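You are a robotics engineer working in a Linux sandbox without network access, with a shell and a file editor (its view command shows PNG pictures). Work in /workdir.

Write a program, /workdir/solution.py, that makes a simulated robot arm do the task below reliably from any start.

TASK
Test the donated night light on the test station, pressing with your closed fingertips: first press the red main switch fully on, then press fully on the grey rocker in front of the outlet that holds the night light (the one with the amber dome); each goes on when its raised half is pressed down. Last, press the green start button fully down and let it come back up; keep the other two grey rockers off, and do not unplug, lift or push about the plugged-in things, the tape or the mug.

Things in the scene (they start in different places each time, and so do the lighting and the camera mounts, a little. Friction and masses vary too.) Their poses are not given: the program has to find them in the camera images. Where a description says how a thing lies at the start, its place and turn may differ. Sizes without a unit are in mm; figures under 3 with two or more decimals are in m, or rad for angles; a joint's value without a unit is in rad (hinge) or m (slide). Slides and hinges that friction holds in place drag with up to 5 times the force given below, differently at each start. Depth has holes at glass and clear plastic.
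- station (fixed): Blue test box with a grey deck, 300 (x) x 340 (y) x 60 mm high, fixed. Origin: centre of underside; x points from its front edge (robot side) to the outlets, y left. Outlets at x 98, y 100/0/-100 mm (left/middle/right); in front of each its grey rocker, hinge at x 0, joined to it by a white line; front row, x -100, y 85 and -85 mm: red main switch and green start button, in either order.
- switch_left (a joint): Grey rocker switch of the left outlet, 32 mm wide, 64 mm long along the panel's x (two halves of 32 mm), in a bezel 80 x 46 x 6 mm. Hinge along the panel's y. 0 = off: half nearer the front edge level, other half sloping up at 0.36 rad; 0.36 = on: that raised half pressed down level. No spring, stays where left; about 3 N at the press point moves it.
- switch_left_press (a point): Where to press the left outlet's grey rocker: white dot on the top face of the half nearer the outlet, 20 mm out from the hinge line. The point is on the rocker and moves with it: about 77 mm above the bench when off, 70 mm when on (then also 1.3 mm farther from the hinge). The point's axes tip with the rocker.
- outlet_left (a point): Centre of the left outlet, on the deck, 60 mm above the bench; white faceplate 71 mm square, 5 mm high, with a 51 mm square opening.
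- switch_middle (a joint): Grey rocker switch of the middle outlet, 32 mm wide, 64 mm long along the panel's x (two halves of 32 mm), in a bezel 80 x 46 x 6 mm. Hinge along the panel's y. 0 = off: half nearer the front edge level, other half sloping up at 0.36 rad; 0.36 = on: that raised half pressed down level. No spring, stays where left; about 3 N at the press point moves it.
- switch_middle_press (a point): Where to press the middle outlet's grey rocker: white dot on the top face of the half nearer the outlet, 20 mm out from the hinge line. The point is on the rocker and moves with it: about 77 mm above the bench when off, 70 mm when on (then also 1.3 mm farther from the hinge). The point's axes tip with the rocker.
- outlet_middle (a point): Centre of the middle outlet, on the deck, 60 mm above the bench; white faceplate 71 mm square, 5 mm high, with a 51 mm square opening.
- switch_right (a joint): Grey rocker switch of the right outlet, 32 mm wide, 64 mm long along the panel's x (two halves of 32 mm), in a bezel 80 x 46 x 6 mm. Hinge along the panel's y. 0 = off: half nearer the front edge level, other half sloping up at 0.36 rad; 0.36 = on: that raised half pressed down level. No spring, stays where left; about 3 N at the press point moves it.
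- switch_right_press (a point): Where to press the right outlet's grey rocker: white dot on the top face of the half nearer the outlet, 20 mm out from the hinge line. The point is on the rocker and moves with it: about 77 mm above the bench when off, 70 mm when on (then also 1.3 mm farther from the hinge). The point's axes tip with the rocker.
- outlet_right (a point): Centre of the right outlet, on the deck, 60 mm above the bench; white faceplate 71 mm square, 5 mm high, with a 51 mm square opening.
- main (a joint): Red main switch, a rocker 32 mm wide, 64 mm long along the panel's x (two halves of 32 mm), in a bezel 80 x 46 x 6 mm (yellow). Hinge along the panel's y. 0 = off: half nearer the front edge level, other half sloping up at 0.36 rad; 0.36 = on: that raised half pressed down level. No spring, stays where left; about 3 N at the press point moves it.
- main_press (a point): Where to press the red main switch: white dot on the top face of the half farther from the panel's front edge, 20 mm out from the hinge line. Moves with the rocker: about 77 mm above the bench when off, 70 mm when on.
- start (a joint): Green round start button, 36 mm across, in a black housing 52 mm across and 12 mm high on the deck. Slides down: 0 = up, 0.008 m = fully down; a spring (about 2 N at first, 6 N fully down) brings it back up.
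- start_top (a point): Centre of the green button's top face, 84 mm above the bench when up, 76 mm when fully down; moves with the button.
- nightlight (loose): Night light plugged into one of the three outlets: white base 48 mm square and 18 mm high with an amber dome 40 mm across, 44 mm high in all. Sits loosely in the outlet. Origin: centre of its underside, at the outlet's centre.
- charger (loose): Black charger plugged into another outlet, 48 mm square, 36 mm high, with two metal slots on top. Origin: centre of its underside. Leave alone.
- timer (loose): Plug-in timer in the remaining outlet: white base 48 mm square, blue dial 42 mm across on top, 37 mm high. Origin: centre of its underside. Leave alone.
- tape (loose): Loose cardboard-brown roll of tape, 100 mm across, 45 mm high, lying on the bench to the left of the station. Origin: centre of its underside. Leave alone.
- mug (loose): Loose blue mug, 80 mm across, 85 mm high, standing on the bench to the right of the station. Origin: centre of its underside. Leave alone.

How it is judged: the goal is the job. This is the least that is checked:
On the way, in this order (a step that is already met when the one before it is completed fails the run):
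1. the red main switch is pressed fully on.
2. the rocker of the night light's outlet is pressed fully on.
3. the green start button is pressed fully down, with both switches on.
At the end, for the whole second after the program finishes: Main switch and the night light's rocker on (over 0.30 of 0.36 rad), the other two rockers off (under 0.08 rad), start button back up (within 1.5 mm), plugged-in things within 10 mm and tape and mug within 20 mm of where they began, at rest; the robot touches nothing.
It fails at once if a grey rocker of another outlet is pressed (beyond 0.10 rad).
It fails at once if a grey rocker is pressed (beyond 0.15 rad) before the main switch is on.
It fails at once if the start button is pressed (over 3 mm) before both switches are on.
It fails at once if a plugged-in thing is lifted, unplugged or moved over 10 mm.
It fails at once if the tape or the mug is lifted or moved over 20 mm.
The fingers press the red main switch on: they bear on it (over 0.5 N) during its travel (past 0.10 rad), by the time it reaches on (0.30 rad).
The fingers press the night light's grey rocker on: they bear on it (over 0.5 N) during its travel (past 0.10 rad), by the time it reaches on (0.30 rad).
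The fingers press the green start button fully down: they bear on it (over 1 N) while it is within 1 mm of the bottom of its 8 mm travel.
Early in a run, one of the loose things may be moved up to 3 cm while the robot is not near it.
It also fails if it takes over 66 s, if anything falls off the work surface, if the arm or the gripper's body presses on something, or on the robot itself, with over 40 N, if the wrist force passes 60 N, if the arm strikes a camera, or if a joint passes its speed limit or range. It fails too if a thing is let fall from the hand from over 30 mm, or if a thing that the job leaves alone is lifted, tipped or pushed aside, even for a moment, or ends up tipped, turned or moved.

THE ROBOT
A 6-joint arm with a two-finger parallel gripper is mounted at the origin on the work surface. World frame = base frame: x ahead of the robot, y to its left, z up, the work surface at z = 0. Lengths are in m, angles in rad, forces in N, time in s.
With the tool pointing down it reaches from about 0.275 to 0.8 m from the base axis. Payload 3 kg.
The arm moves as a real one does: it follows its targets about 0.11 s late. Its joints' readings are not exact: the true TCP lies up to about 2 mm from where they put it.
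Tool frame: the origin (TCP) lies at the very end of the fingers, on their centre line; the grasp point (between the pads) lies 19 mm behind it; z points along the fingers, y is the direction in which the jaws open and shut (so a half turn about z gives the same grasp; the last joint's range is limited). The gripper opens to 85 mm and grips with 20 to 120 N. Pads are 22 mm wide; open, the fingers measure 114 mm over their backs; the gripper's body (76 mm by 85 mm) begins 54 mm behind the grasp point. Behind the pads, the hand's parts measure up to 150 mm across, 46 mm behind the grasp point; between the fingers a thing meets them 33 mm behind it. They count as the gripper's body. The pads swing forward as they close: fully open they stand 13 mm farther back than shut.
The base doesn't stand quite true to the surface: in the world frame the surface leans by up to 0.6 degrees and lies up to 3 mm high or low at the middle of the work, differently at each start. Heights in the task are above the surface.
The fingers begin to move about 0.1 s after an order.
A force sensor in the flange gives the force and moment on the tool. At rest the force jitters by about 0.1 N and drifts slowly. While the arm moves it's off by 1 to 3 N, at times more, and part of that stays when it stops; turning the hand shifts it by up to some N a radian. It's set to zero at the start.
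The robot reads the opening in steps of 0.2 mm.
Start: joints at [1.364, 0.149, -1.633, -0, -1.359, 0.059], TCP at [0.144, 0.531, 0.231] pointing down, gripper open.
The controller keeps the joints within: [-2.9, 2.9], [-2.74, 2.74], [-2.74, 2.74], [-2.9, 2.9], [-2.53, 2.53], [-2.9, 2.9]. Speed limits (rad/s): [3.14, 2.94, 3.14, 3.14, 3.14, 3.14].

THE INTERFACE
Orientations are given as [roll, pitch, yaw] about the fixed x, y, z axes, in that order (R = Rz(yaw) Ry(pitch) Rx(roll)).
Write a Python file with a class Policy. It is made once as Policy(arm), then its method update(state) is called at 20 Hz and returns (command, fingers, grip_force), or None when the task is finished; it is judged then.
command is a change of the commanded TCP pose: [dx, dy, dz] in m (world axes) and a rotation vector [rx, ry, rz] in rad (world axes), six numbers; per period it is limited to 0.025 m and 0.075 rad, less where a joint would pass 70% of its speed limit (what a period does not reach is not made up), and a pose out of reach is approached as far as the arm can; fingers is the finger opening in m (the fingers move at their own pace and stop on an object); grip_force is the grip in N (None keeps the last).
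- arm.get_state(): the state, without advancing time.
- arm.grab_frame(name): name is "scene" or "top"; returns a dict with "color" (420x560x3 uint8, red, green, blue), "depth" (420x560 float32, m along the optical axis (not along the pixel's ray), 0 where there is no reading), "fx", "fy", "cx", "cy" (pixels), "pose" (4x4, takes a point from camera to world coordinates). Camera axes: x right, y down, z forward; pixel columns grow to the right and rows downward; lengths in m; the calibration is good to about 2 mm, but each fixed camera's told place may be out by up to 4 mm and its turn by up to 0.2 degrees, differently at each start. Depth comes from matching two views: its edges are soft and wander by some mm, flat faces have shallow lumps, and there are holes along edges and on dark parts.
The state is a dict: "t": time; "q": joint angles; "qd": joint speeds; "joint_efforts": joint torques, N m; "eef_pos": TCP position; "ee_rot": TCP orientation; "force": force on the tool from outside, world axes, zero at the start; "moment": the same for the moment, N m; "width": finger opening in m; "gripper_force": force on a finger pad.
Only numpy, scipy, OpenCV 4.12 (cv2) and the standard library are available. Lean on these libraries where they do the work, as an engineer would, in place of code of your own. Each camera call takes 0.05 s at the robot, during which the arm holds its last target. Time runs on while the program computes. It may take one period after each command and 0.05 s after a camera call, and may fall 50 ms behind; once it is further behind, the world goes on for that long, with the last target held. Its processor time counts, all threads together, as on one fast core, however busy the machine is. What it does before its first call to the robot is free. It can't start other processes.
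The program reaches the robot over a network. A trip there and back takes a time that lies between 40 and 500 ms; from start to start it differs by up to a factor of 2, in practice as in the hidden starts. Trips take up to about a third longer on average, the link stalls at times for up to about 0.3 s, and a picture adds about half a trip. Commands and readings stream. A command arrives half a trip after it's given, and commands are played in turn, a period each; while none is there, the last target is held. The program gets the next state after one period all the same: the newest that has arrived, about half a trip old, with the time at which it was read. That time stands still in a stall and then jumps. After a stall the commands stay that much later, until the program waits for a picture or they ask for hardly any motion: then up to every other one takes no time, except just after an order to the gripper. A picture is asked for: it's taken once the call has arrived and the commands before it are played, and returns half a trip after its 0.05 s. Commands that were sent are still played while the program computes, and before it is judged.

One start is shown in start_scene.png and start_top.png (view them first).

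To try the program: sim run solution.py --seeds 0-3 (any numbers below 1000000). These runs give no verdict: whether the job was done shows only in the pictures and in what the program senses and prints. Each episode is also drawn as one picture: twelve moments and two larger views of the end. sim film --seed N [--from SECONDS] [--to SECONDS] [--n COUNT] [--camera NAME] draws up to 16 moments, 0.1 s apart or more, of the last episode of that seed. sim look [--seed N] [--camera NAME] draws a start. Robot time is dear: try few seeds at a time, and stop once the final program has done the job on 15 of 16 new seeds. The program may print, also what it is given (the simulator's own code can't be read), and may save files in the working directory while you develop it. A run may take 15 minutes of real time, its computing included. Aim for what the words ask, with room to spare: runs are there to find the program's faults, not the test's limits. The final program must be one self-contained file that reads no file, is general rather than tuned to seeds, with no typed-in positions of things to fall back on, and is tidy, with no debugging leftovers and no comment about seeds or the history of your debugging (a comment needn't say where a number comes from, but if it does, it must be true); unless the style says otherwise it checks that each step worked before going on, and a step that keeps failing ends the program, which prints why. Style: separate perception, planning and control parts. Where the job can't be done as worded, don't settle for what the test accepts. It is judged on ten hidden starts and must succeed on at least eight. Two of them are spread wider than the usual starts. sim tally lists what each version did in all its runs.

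View /workdir/start_scene.png

View /workdir/start_top.png

```bash
cd /workdir; ls -la; sim --help; sim run --help; sim look --help; nproc; python3 -c "import cv2,scipy;print(cv2.__version__,scipy.__version__)"
```

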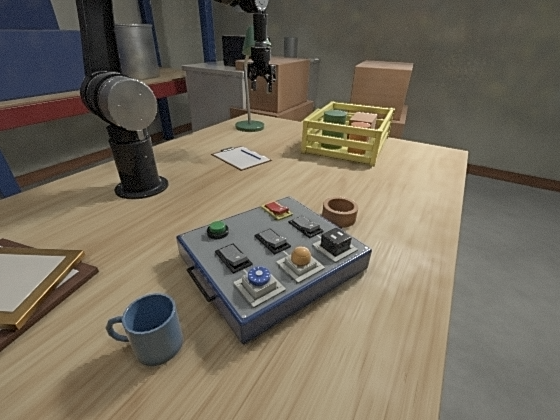

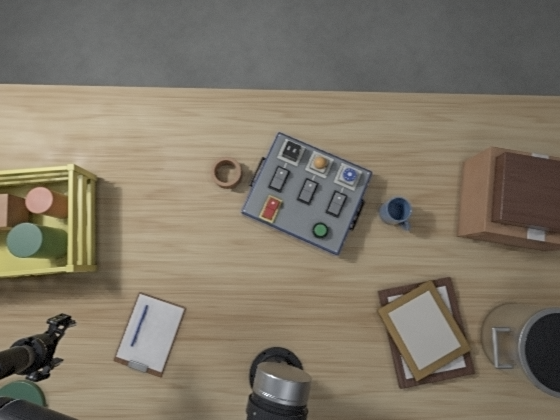

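```text
total 656
drwxr-xr-x  3 agent agent   4096 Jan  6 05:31 .
drwxr-xr-x 23 root  root    4096 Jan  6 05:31 ..
drwxr-xr-x  2 agent agent   4096 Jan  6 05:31 pics
-rw-r--r--  1 agent agent 364936 Jan  1  1970 start_scene.png
-rw-r--r--  1 agent agent 288273 Jan  1  1970 start_top.png
usage: sim [-h] {run,look,film,tally} ...

positional arguments:
  {run,look,film,tally}

options:
  -h, --help            show this help message and exit
usage: sim run [-h] [--seeds SEEDS] [--film] program

positional arguments:
  program

options:
  -h, --help     show this help message and exit
  --seeds SEEDS
  --film
usage: sim look [-h] [--seed SEED] [--camera CAMERA]

options:
  -h, --help       show this help message and exit
  --seed SEED
  --camera CAMERA
4
4.12.0 1.16.1
```

```bash
cd /workdir; mkdir -p data; cat > cap.py <<'E'
import pickle, time, os, glob
class Policy:
    def __init__(s, arm): s.arm=arm
    def update(s, st):
        fr={}
        for k in range(2):
            for n in ("top","scene"):
                fr[n,k]=s.arm.grab_frame(n); print(n, s.arm.get_state()['t'])
        i=len(glob.glob('data/c*.pkl'))
        pickle.dump((st,fr),open('data/c%d_%d.pkl'%(i,os.getpid()),'wb'))
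        print(st)
        return None
E
sim run cap.py --seeds 0-5; ls data pics
```

```text
seed 0: ran (2.89 s)
  peaks (forces smoothed over 0.04 s; joint_speed as a share of its limit): {'wrist_N': 0.02, 'joint_speed': 0.0}
  printed:
    top 0.2667
    scene 0.6917
    top 1.0583
    scene 1.4667
    {'t': 0.0, 'q': array([ 1.36389810e+00,  1.49608413e-01, -1.63353924e+00,  8.13245775e-05,
           -1.35949848e+00,  5.88946955e-02]), 'qd': array([ 0.00101432, -0.00073377, -0.0024657 , -0.00093735, -0.00237139,
           -0.00029533]), 'joint_efforts': array([-4.92561378e-03, -2.54489882e+01,  2.01215533e+01, -7.06558808e-01,
           -1.25915404e-02,  3.17855415e-03]), 'eef_pos': array([0.14438303, 0.53045605, 0.23075103]), 'ee_rot': array([-3.14157530e+00,  1.05633900e-03,  1.30498631e+00]), 'force': array([0., 0., 0.]), 'moment': array([-5.39419678e-05, -7.58980720e-04,  4.59115331e-04]), 'gripper_force': 0.0, 'width': 0.08537399999999999}
seed 1: ran (2.52 s)
  peaks (forces smoothed over 0.04 s; joint_speed as a share of its limit): {'wrist_N': 0.02, 'joint_speed': 0.0}
  printed:
    top 0.2167
    scene 0.475
    top 0.8417
    scene 1.1417
    {'t': 0.0, 'q': array([ 1.36390929e+00,  1.49606575e-01, -1.63354434e+00,  8.08118595e-05,
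           -1.35950015e+00,  5.89010944e-02]), 'qd': array([-4.66226002e-04,  4.99865595e-04, -1.34462585e-03,  2.84593063e-05,
            2.05408736e-03,  2.01579787e-03]), 'joint_efforts': array([-2.15898284e-01, -3.45494653e+01,  2.01755189e+01, -7.21095960e-01,
            1.30468975e-02,  7.49378349e-03]), 'eef_pos': array([0.14437672, 0.53045509, 0.23074956]), 'ee_rot': array([-3.14157610e+00,  1.06122655e-03,  1.30499121e+00]), 'force': array([0., 0., 0.]), 'moment': array([0.00879702, 0.00586434, 0.00331481]), 'gripper_force': 0.0, 'width': 0.08537399999999999}
seed 2: ran (2.82 s)
  peaks (forces smoothed over 0.04 s; joint_speed as a share of its limit): {'wrist_N': 0.02, 'joint_speed': 0.0}
  printed:
    top 0.2917
    scene 0.6583
    top 1.0083
    scene 1.4167
    {'t': 0.0, 'q': array([ 1.36390213e+00,  1.49611673e-01, -1.63354086e+00,  8.08704770e-05,
           -1.35949970e+00,  5.89032798e-02]), 'qd': array([-0.00065542, -0.00097138,  0.00174963,  0.00125165,  0.00108928,
           -0.00173842]), 'joint_efforts': array([ 4.00767965e-02, -2.55134267e+01,  2.01094427e+01, -7.03036010e-01,
           -1.57271880e-02, -5.76231871e-03]), 'eef_pos': array([0.14438078, 0.53045539, 0.23074847]), 'ee_rot': array([-3.14157611e+00,  1.06239519e-03,  1.30498186e+00]), 'force': array([0., 0., 0.]), 'moment': array([-0.00013504,  0.00127801,  0.00096374]), 'gripper_force': 0.0, 'width': 0.08537399999999999}
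seed 3: ran (2.62 s)
  peaks (forces smoothed over 0.04 s; joint_speed as a share of its limit): {'wrist_N': 0.02, 'joint_speed': 0.0}
  printed:
    top 0.2417
    scene 0.5417
    top 0.9083
    scene 1.2333
    {'t': 0.0, 'q': array([ 1.36389094e+00,  1.49609907e-01, -1.63354375e+00,  7.84241629e-05,
           -1.35949457e+00,  5.88997729e-02]), 'qd': array([-0.00099677,  0.0011659 ,  0.00032531,  0.00129452, -0.00027495,
           -0.00118124]), 'joint_efforts': array([ 2.47611748e-01, -2.54615299e+01,  2.53130744e+01, -6.75381820e-01,
           -6.80640652e-03, -1.06355440e-03]), 'eef_pos': array([0.14438757, 0.53045413, 0.23074814]), 'ee_rot': array([-3.14157826e+00,  1.05825837e-03,  1.30497469e+00]), 'force': array([0., 0., 0.]), 'moment': array([-0.0069254 ,  0.00108471,  0.00527941]), 'gripper_force': 0.0, 'width': 0.08537399999999999}
seed 4: ran (2.34 s)
  peaks (forces smoothed over 0.04 s; joint_speed as a share of its limit): {'wrist_N': 0.02, 'joint_speed': 0.0}
  printed:
    top 0.2083
    scene 0.475
    top 0.7167
    scene 0.9417
    {'t': 0.0, 'q': array([ 1.36390717e+00,  1.49606199e-01, -1.63354362e+00,  8.38964713e-05,
           -1.35949993e+00,  5.88996687e-02]), 'qd': array([-0.00020727,  0.00033091, -0.00031586, -0.00089626, -0.00248633,
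            0.00085614]), 'joint_efforts': array([-1.50126397e-01, -2.52464787e+01,  2.01743356e+01, -7.13776474e-01,
           -6.00830478e-04, -4.36311290e-03]), 'eef_pos': array([0.14437698, 0.53045533, 0.23074997]), 'ee_rot': array([-3.14157301e+00,  1.06009416e-03,  1.30498987e+00]), 'force': array([0., 0., 0.]), 'moment': array([ 0.00122851, -0.00229773,  0.01075224]), 'gripper_force': 0.0, 'width': 0.08537399999999999}
seed 5: ran (2.88 s)
  peaks (forces smoothed over 0.04 s; joint_speed as a share of its limit): {'wrist_N': 0.02, 'joint_speed': 0.0}
  printed:
    top 0.4083
    scene 0.775
    top 1.1167
    scene 1.4667
    {'t': 0.0, 'q': array([ 1.36390241e+00,  1.49609710e-01, -1.63354186e+00,  7.72700071e-05,
           -1.35949562e+00,  5.88965830e-02]), 'qd': array([ 0.00060544,  0.00243539, -0.00141206, -0.00187977,  0.00109101,
           -0.00013227]), 'joint_efforts': array([-1.23379350e-02, -2.55670244e+01,  2.00912586e+01, -7.00872100e-01,
           -2.76856210e-02,  3.77868259e-03]), 'eef_pos': array([0.14438193, 0.53045619, 0.23074923]), 'ee_rot': array([-3.14157932e+00,  1.05715629e-03,  1.30498959e+00]), 'force': array([0., 0., 0.]), 'moment': array([-0.01034785, -0.00363945, -0.00088282]), 'gripper_force': 0.0, 'width': 0.08537399999999999}
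6 run
data:
c0_867.pkl
c1_868.pkl
c2_864.pkl
c3_865.pkl
c4_1600.pkl
c5_1602.pkl

pics:
```

```bash
cd /workdir; cat > view.py <<'E'
import pickle,glob,numpy as np,cv2
np.set_printoptions(precision=3,suppress=True)
rows=[];full=[]
for f in sorted(glob.glob('data/c*.pkl')):
    st,fr=pickle.load(open(f,'rb'))
    row=[]
    full.append(np.hstack([fr['top',0]['color'],fr['scene',0]['color']])[:,:,::-1])
    for n in('top','scene'):
        F=fr[n,0]
        if not rows: print(n,F['fx'],F['fy'],F['cx'],F['cy'],'\n',F['pose'])
        v,u=np.mgrid[:420,:560];d=F['depth']
        P=np.stack([(u-F['cx'])/F['fx']*d,(v-F['cy'])/F['fy']*d,d],-1)@F['pose'][:3,:3].T+F['pose'][:3,3]
        z=np.clip((P[...,2]+.02)/.14*255,0,255).astype('u1');c=cv2.applyColorMap(z,cv2.COLORMAP_TURBO);c[d==0]=0
        sl=(slice(100,290),slice(190,430)) if n=='top' else (slice(170,360),slice(150,390))
        row+=[cv2.resize(F['color'][sl][...,::-1],None,fx=2,fy=2,interpolation=cv2.INTER_CUBIC),cv2.resize(c[sl],None,fx=2,fy=2,interpolation=0)]
    rows.append(np.hstack(row))
cv2.imwrite('a.png',np.vstack(rows[:3]));cv2.imwrite('b.png',np.vstack([np.hstack(full[i:i+2]) for i in (0,2,4)]))
E
python3 view.py
```

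View /workdir/a.png

View /workdir/b.png

```text
top 372.62798899082617 372.62798899082617 281.98565052619574 205.48629007938462 
 [[ 0.023 -0.984  0.175  0.312]
 [-1.    -0.021  0.014 -0.013]
 [-0.01  -0.176 -0.984  1.251]
 [ 0.     0.     0.     1.   ]]
scene 293.3663340844001 293.3663340844001 277.426948426857 214.4211479561915 
 [[ 0.871  0.285 -0.4    0.841]
 [ 0.491 -0.496  0.716 -0.562]
 [ 0.005 -0.82  -0.572  0.492]
 [ 0.     0.     0.     1.   ]]
```

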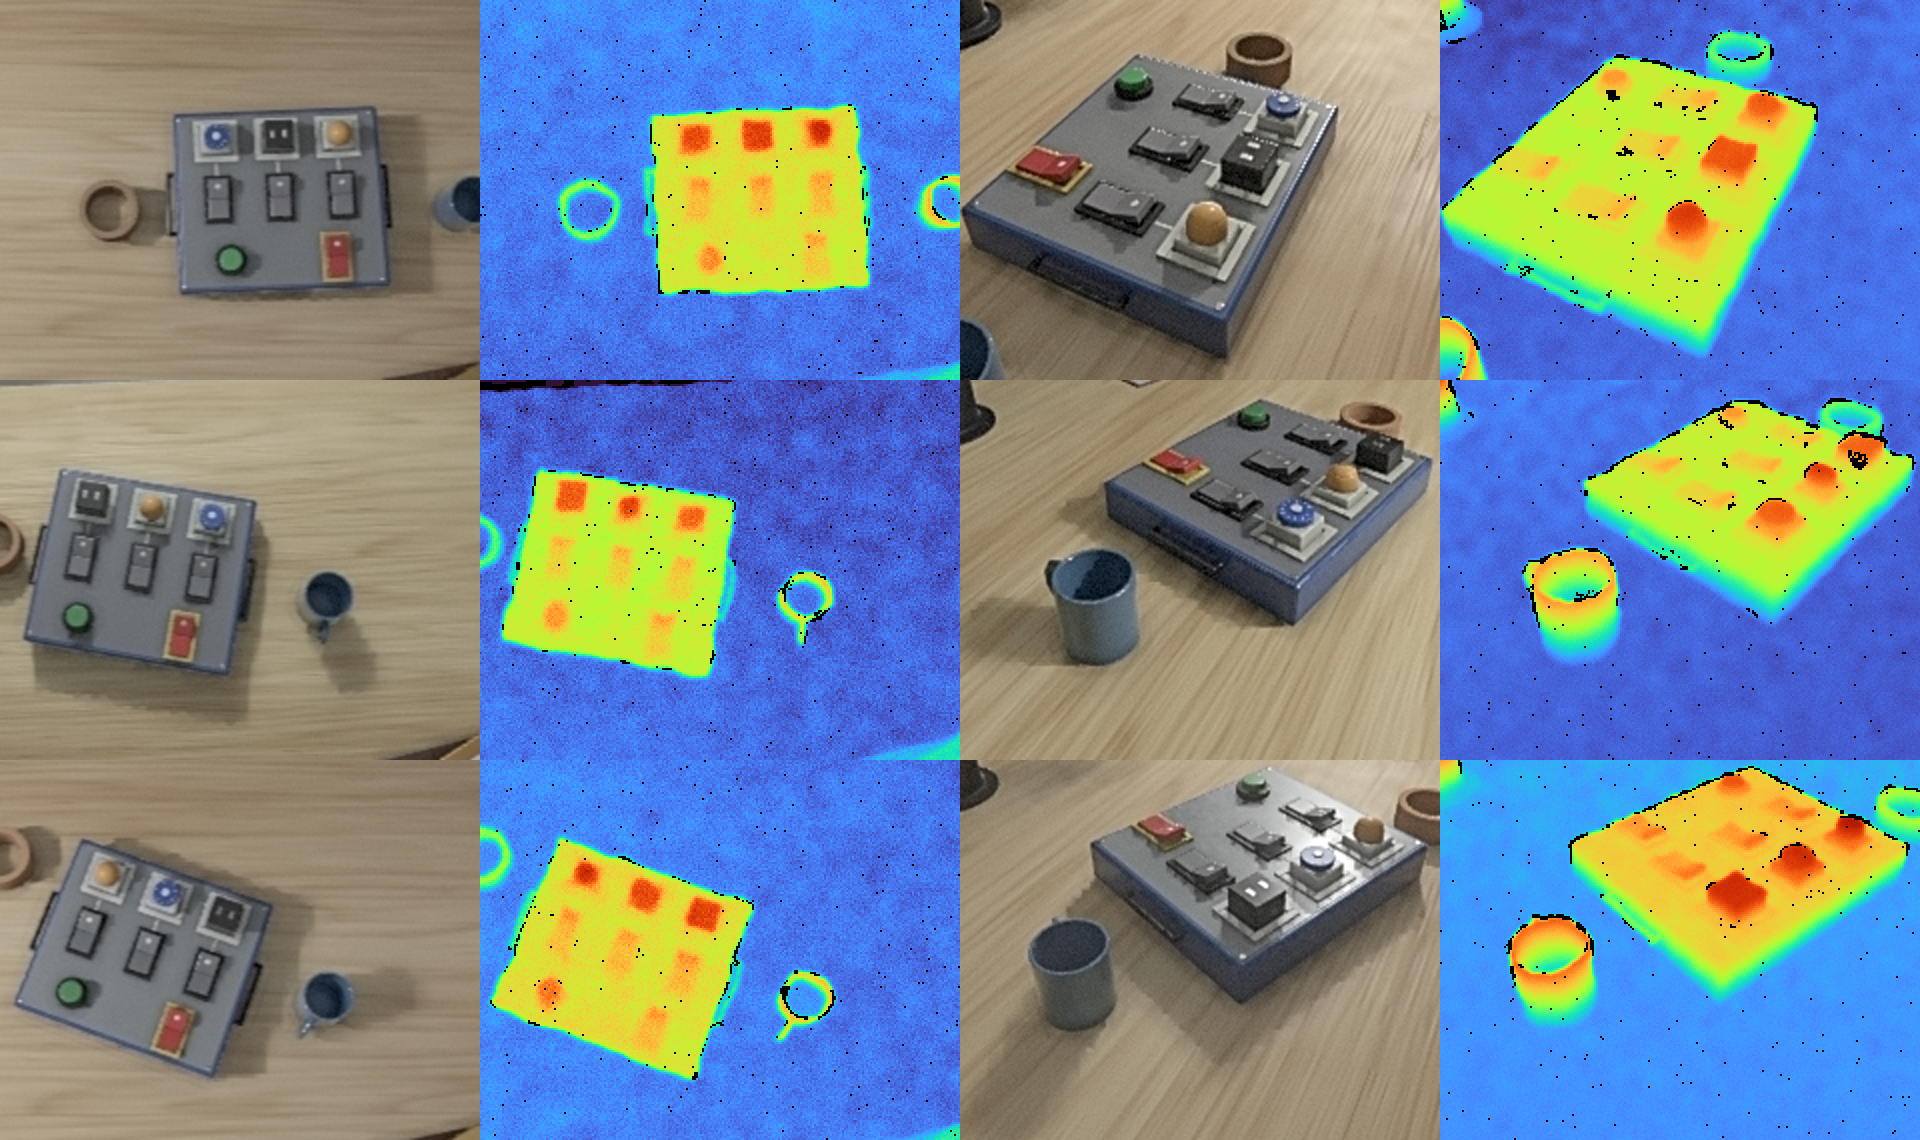

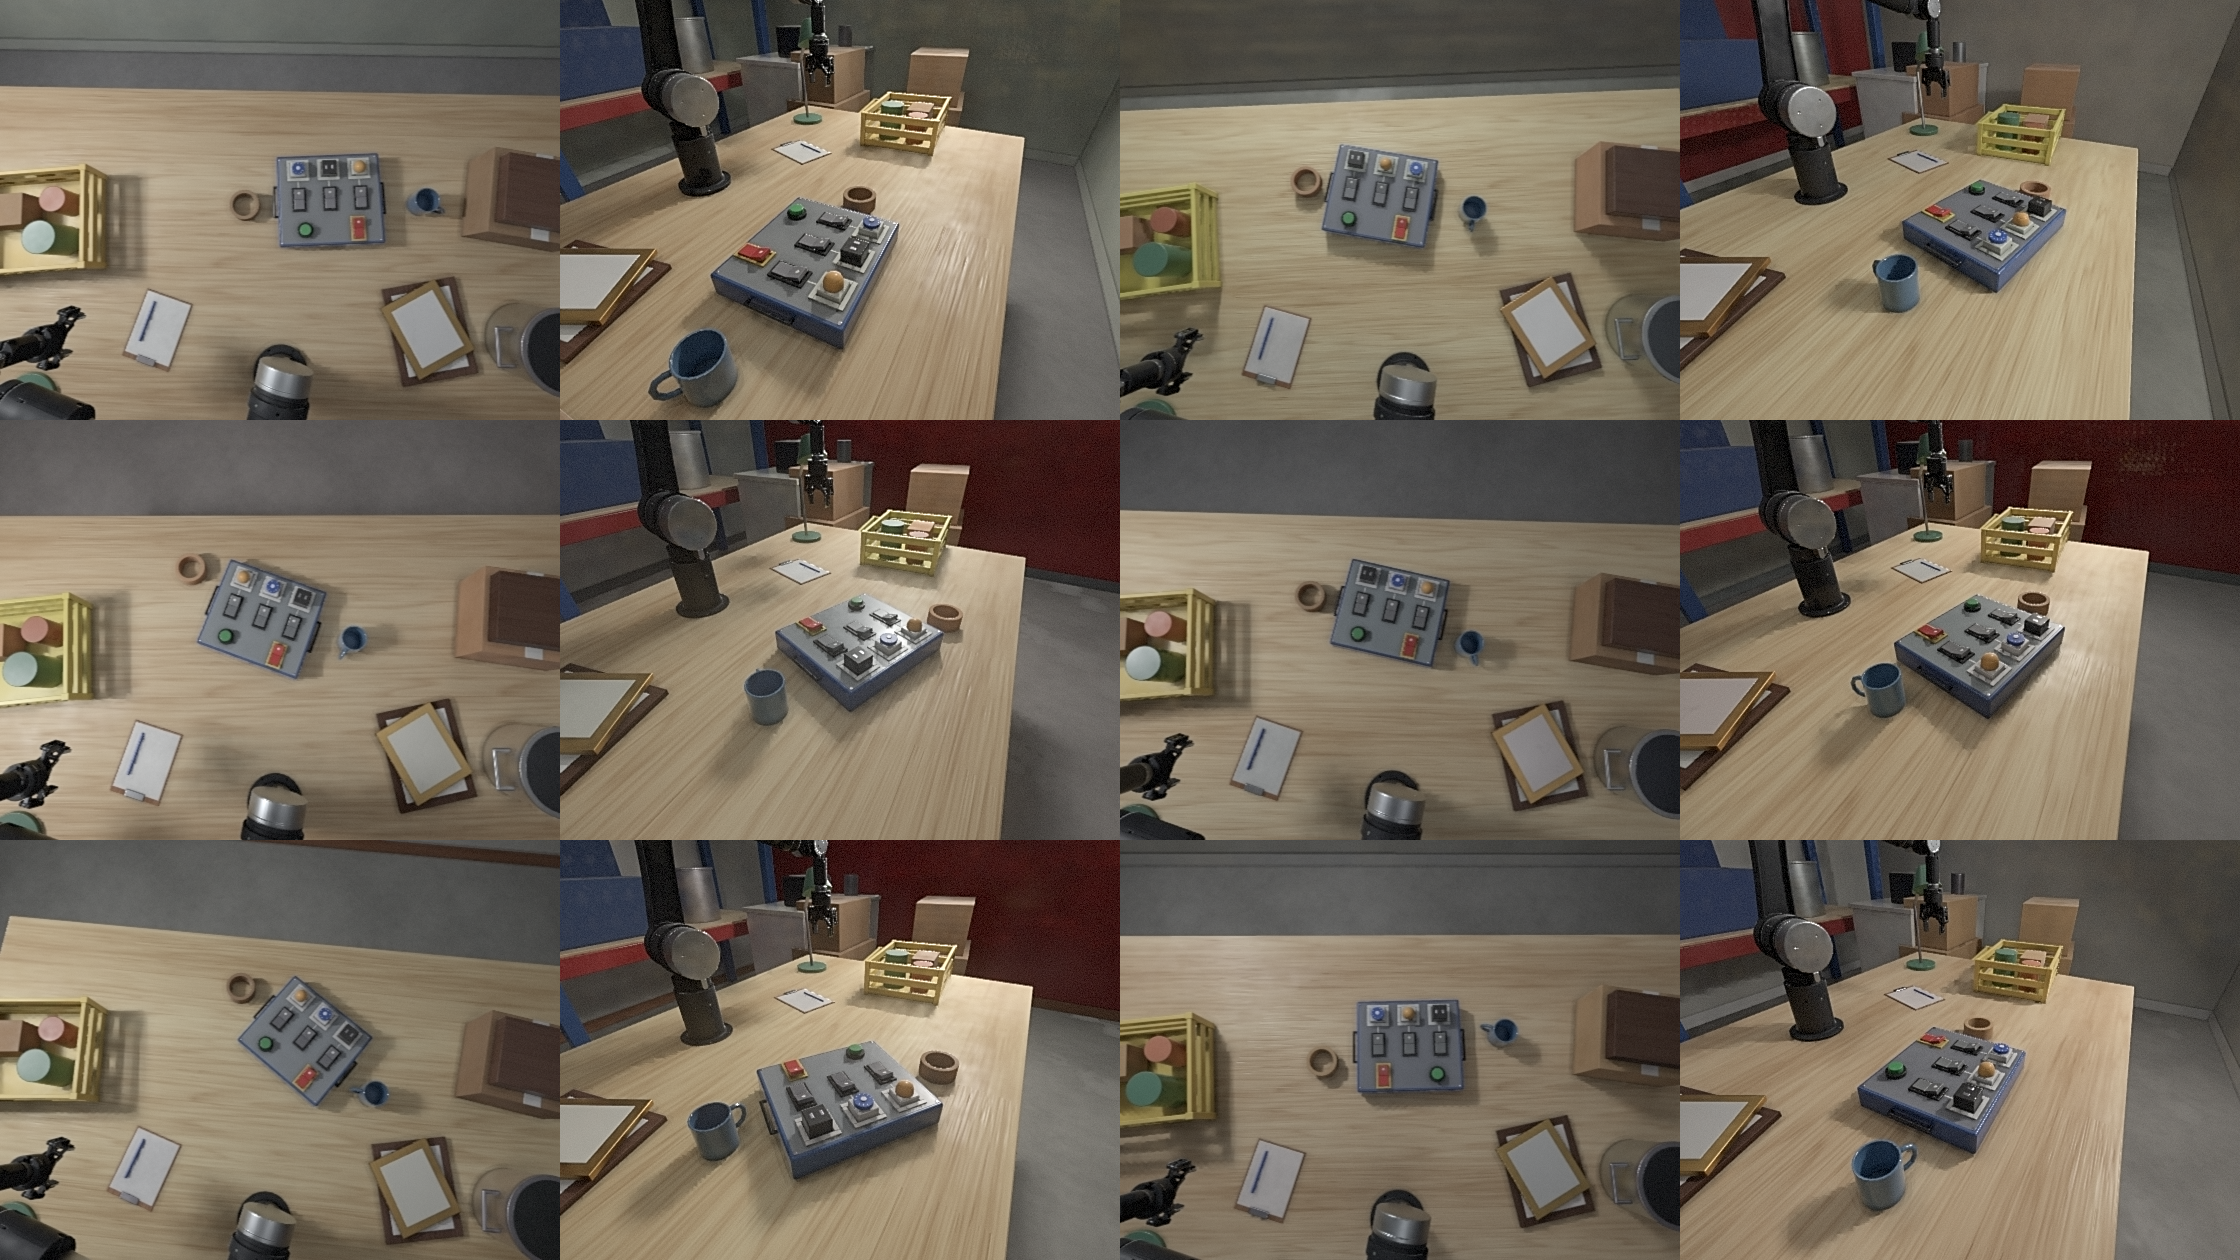

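```bash
cd /workdir; cat > perc.py <<'E'
"""Night-light test: press the main switch, the night light's rocker, then the start button."""
from collections import deque
from dataclasses import dataclass

import cv2
import numpy as np
from scipy.optimize import least_squares
from scipy.spatial.transform import Rotation

cv2.setNumThreads(1)

# The station in its own frame (m).
DECK_SIZE = (0.300, 0.340)
DECK_Z = 0.060
FRONT_X, FRONT_YS = -0.100, (0.085, -0.085)
OUTLET_X, OUTLET_YS = 0.098, (0.100, 0.0, -0.100)
OUTLET_NAMES = ("left", "middle", "right")
ROCKER_DOT = 0.020
ROCKER_ON_Z, ROCKER_OFF_TOP_Z = 0.070, 0.082
BUTTON_UP_Z, BUTTON_DOWN_Z = 0.084, 0.076


class StepFailed(Exception):
    """A step of the job did not work; the message says why."""


# ---------------------------------------------------------------- perception

def turn(yaw):
    return Rotation.from_euler("z", yaw).as_matrix()


@dataclass
class Pose:
    """Place and turn of the station on the bench."""
    origin: np.ndarray
    yaw: float

    def to_world(self, points):
        return np.asarray(points) @ turn(self.yaw).T + self.origin

    def to_station(self, points):
        return (np.asarray(points) - self.origin) @ turn(self.yaw)


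class View:
    """One colour and depth picture with its camera geometry."""

    def __init__(self, frame):
        self.color = frame["color"].astype(np.float32)
        self.depth = frame["depth"]
        self.focal = np.array([frame["fx"], frame["fy"]])
        self.centre = np.array([frame["cx"], frame["cy"]])
        self.rot, self.eye = frame["pose"][:3, :3], frame["pose"][:3, 3]

    def project(self, points):
        cam = (np.asarray(points) - self.eye) @ self.rot
        return cam[..., :2] / cam[..., 2:] * self.focal + self.centre

    def rays(self, pixels):
        flat = (np.asarray(pixels) - self.centre) / self.focal
        return np.concatenate([flat, np.ones_like(flat[..., :1])], -1) @ self.rot.T

    def cloud(self):
        rows, cols = np.nonzero(self.depth)
        return self.eye + self.rays(np.stack([cols, rows], -1)) * self.depth[rows, cols, None]

    def patch(self, points):
        """Colours seen at a grid of world points."""
        return cv2.remap(self.color, self.project(points).astype(np.float32), None, cv2.INTER_LINEAR)


def fit_plane(points, scale):
    """Coefficients of z = a x + b y + c, ignoring points far off the plane."""
    design = np.c_[points[:, :2], np.ones(len(points))]
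    start = [0.0, 0.0, np.median(points[:, 2])]
    return least_squares(lambda c: design @ c - points[:, 2], start, jac=lambda c: design.copy(),
                         loss="cauchy", f_scale=scale).x


def find_deck(top):
    """Rough station pose: the deck-sized rectangle that stands at deck height in the top view."""
    cell, reach = 0.005, 0.9
    cloud = top.cloud()
    cloud = cloud[(cloud[:, 0] > 0) & (np.abs(cloud[:, :2]).max(1) < reach)]
    bench = cloud[np.abs(cloud[:, 2]) < 0.03][::40]
    if len(bench) < 100:
        raise StepFailed("the bench is not visible")
    plane = fit_plane(bench, 0.004)
    height = cloud[:, 2] - cloud[:, :2] @ plane[:2] - plane[2]
    raised = cloud[(height > DECK_Z - 0.015) & (height < DECK_Z + 0.055)]
    corner = np.array([0.0, -reach])
    grid = np.zeros((round(reach / cell) + 1, round(2 * reach / cell) + 1), np.uint8)
    grid[tuple(np.round((raised[:, :2] - corner) / cell).astype(int).T)] = 1
    grid = cv2.morphologyEx(grid, cv2.MORPH_CLOSE, np.ones((3, 3), np.uint8))
    grid = cv2.morphologyEx(grid, cv2.MORPH_OPEN, cv2.getStructuringElement(cv2.MORPH_ELLIPSE, (21, 21)))
    found = []
    for contour in cv2.findContours(grid, cv2.RETR_EXTERNAL, cv2.CHAIN_APPROX_SIMPLE)[0]:
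        box = cv2.boxPoints(cv2.minAreaRect(contour))[:, ::-1] * cell + corner
        short, long = sorted([box[1] - box[0], box[2] - box[1]], key=np.linalg.norm)
        misfit = np.abs(np.linalg.norm([short, long], axis=1) - DECK_SIZE).max()
        found.append((misfit, box.mean(0), short))
    if not found or min(f[0] for f in found) > 0.03:
        raise StepFailed("no deck of the station's size is visible")
    misfit, centre, axis = min(found, key=lambda f: f[0])
    axis = axis * np.sign(axis @ centre)
    return Pose(np.append(centre, 0.0), np.arctan2(axis[1], axis[0]))


# How strongly a pixel has a colour, from its red, green and blue shares.
COLOURS = {
    "red": lambda r, g, b: r - 2 * g + b,
    "green": lambda r, g, b: g - np.maximum(r, b),
    "amber": lambda r, g, b: np.minimum(r - b, 3 * (g - b)),
    "blue": lambda r, g, b: b - r,
}


def find_blob(view, pose, colour, point, radius):
    """Strength and pixel centre of a colour near a point of the station."""
    steps = np.arange(-radius, radius + 1e-6, 0.002)
    dx, dy = np.meshgrid(steps, steps)
    grid = pose.to_world(np.stack([dx, dy, np.zeros_like(dx)], -1) + point)
    patch = view.patch(grid)
    shares = patch / (patch.sum(-1, keepdims=True) + 60.0)
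    score = COLOURS[colour](*np.moveaxis(shares, -1, 0))
    inside = np.hypot(dx, dy) <= radius
    strength = float(np.percentile(score[inside], 88))
    mask = (inside & (score > 0.5 * strength)).astype(np.uint8)
    contours = cv2.findContours(mask, cv2.RETR_EXTERNAL, cv2.CHAIN_APPROX_NONE)[0]
    if not contours:
        return 0.0, None
    cv2.fillConvexPoly(mask, cv2.convexHull(max(contours, key=cv2.contourArea)), 2)
    return strength, view.project(grid[mask == 2].mean(0))
E
cat > t1.py <<'E'
from perc import *
import pickle,glob,time
np.set_printoptions(precision=3,suppress=True,linewidth=150)
rows=[]
for f in sorted(glob.glob('data/c*.pkl')):
    st,fr=pickle.load(open(f,'rb'))
    t=time.time();top=View(fr['top',0]);sc=View(fr['scene',0]);p=find_deck(top);print(f,p,time.time()-t)
    for col,x,ys,z,r in(('red',FRONT_X,FRONT_YS,.073,.048),('green',FRONT_X,FRONT_YS,.081,.036),('amber',OUTLET_X,OUTLET_YS,.091,.036),('blue',OUTLET_X,OUTLET_YS,.094,.034)):
        s=''
        for v in (top,sc):
            res=[find_blob(v,p,col,[x,y,z],r) for y in ys]
            i=np.argmax([a[0] for a in res]);ray=v.rays(res[i][1]);w=v.eye+ray*(z-v.eye[2])/ray[2]
            s+=f" | {np.array([a[0] for a in res])} {((p.to_station(w)-[x,ys[i],z])*1000)[:2].round(1)}"
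        print('  ',col,s)
    xs,ys=np.meshgrid(np.arange(.18,-.18,-.001),np.arange(.2,-.2,-.001),indexing='ij')
    g=p.to_world(np.stack([xs,ys,xs*0+.07],-1))
    rows.append(np.vstack([v.patch(g)[...,::-1] for v in(top,sc)]))
cv2.imwrite('a.png',np.hstack(rows))
E
python3 t1.py
```

View /workdir/a.png

```text
data/c0_867.pkl Pose(origin=array([ 0.55 , -0.151,  0.   ]), yaw=np.float64(0.04164232955273325)) 0.05229043960571289
   red  | [0.002 0.178] [ 2.9 -1.2] | [-0.007  0.217] [ 8.7 -4.4]
   green  | [ 0.081 -0.014] [-1.3 -1.7] | [0.115 0.   ] [  5.3 -10.5]
   amber  | [-0.006  0.     0.148] [0.3 3.6] | [0.021 0.024 0.205] [ 5.3 -1.4]
   blue  | [0.137 0.009 0.001] [-2.3  1.3] | [ 0.096 -0.007 -0.008] [-0.9 -7.9]
data/c1_868.pkl Pose(origin=array([0.588, 0.058, 0.   ]), yaw=np.float64(-0.2090230767492716)) 0.03327155113220215
   red  | [0.006 0.162] [-3.  -0.7] | [0.001 0.193] [ 7.9 -9.1]
   green  | [ 0.079 -0.005] [-2.1 -1.1] | [ 0.107 -0.008] [  8.5 -11.2]
   amber  | [-0.     0.139 -0.009] [-4.9 -2.2] | [0.114 0.192 0.004] [ 5.1 -9.9]
   blue  | [0.013 0.007 0.146] [-4.7 -1.9] | [-0.009  0.005  0.175] [  5.1 -11.8]
data/c2_864.pkl Pose(origin=array([0.574, 0.041, 0.   ]), yaw=np.float64(-0.3446472920495599)) 0.031348228454589844
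   red  | [-0.     0.182] [ 0.7 -0.9] | [0.    0.121] [-9.9  0.2]
   green  | [ 0.079 -0.007] [ 2.  -1.6] | [ 0.038 -0.002] [-7.9  1.6]
   amber  | [ 0.146 -0.015 -0.003] [ 0.9 -3.3] | [0.142 0.004 0.009] [-3.8 -1.8]
   blue  | [0.003 0.149 0.011] [ 1.9 -3.8] | [-0.008  0.032  0.   ] [-3.5 -6.6]
data/c3_865.pkl Pose(origin=array([0.597, 0.019, 0.   ]), yaw=np.float64(-0.21109320976090448)) 0.0279996395111084
   red  | [-0.004  0.169] [ 0.3 -4.1] | [0.    0.176] [-1.3 -7.5]
   green  | [ 0.072 -0.004] [-1.1 -4.7] | [0.085 0.005] [ -1.6 -11.2]
   amber  | [ 0.    -0.029  0.146] [-2.4 -2.8] | [0.043 0.011 0.207] [ -1.3 -11.1]
   blue  | [0.018 0.156 0.007] [-1.4 -3.8] | [-0.01   0.103 -0.007] [ -3.4 -12.1]
data/c4_1600.pkl Pose(origin=array([ 0.578, -0.076,  0.   ]), yaw=np.float64(-0.6055445272949176)) 0.030364990234375
   red  | [0.003 0.182] [ 3.2 -1.1] | [-0.003  0.151] [-4.6  2.2]
   green  | [ 0.073 -0.009] [ 2.2 -0.9] | [ 0.06  -0.011] [-1.6  3.4]
   amber  | [ 0.144 -0.016 -0.004] [ 0.3 -2.5] | [0.17  0.014 0.032] [ 3.3 -0.3]
   blue  | [0.004 0.136 0.011] [ 1.4 -2.6] | [-0.011  0.109 -0.005] [0.3 1.2]
data/c5_1602.pkl Pose(origin=array([ 0.54, -0.04,  0.  ]), yaw=np.float64(0.0)) 0.03067493438720703
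   red  | [0.149 0.012] [-2.2 -5. ] | [0.19 0.01] [ 3.3 -9. ]
   green  | [-0.013  0.079] [ 0.7 -3.8] | [0.    0.115] [  8.5 -11. ]
   amber  | [-0.029  0.139 -0.011] [-2.4 -2.1] | [0.055 0.198 0.01 ] [ 2.8 -8.7]
   blue  | [0.149 0.007 0.017] [-3.6 -3.6] | [0.161 0.001 0.005] [  1.7 -13.9]
[ WARN:0@0.606] global loadsave.cpp:1063 imwrite_ Unsupported depth image for selected encoder is fallbacked to CV_8U.
```

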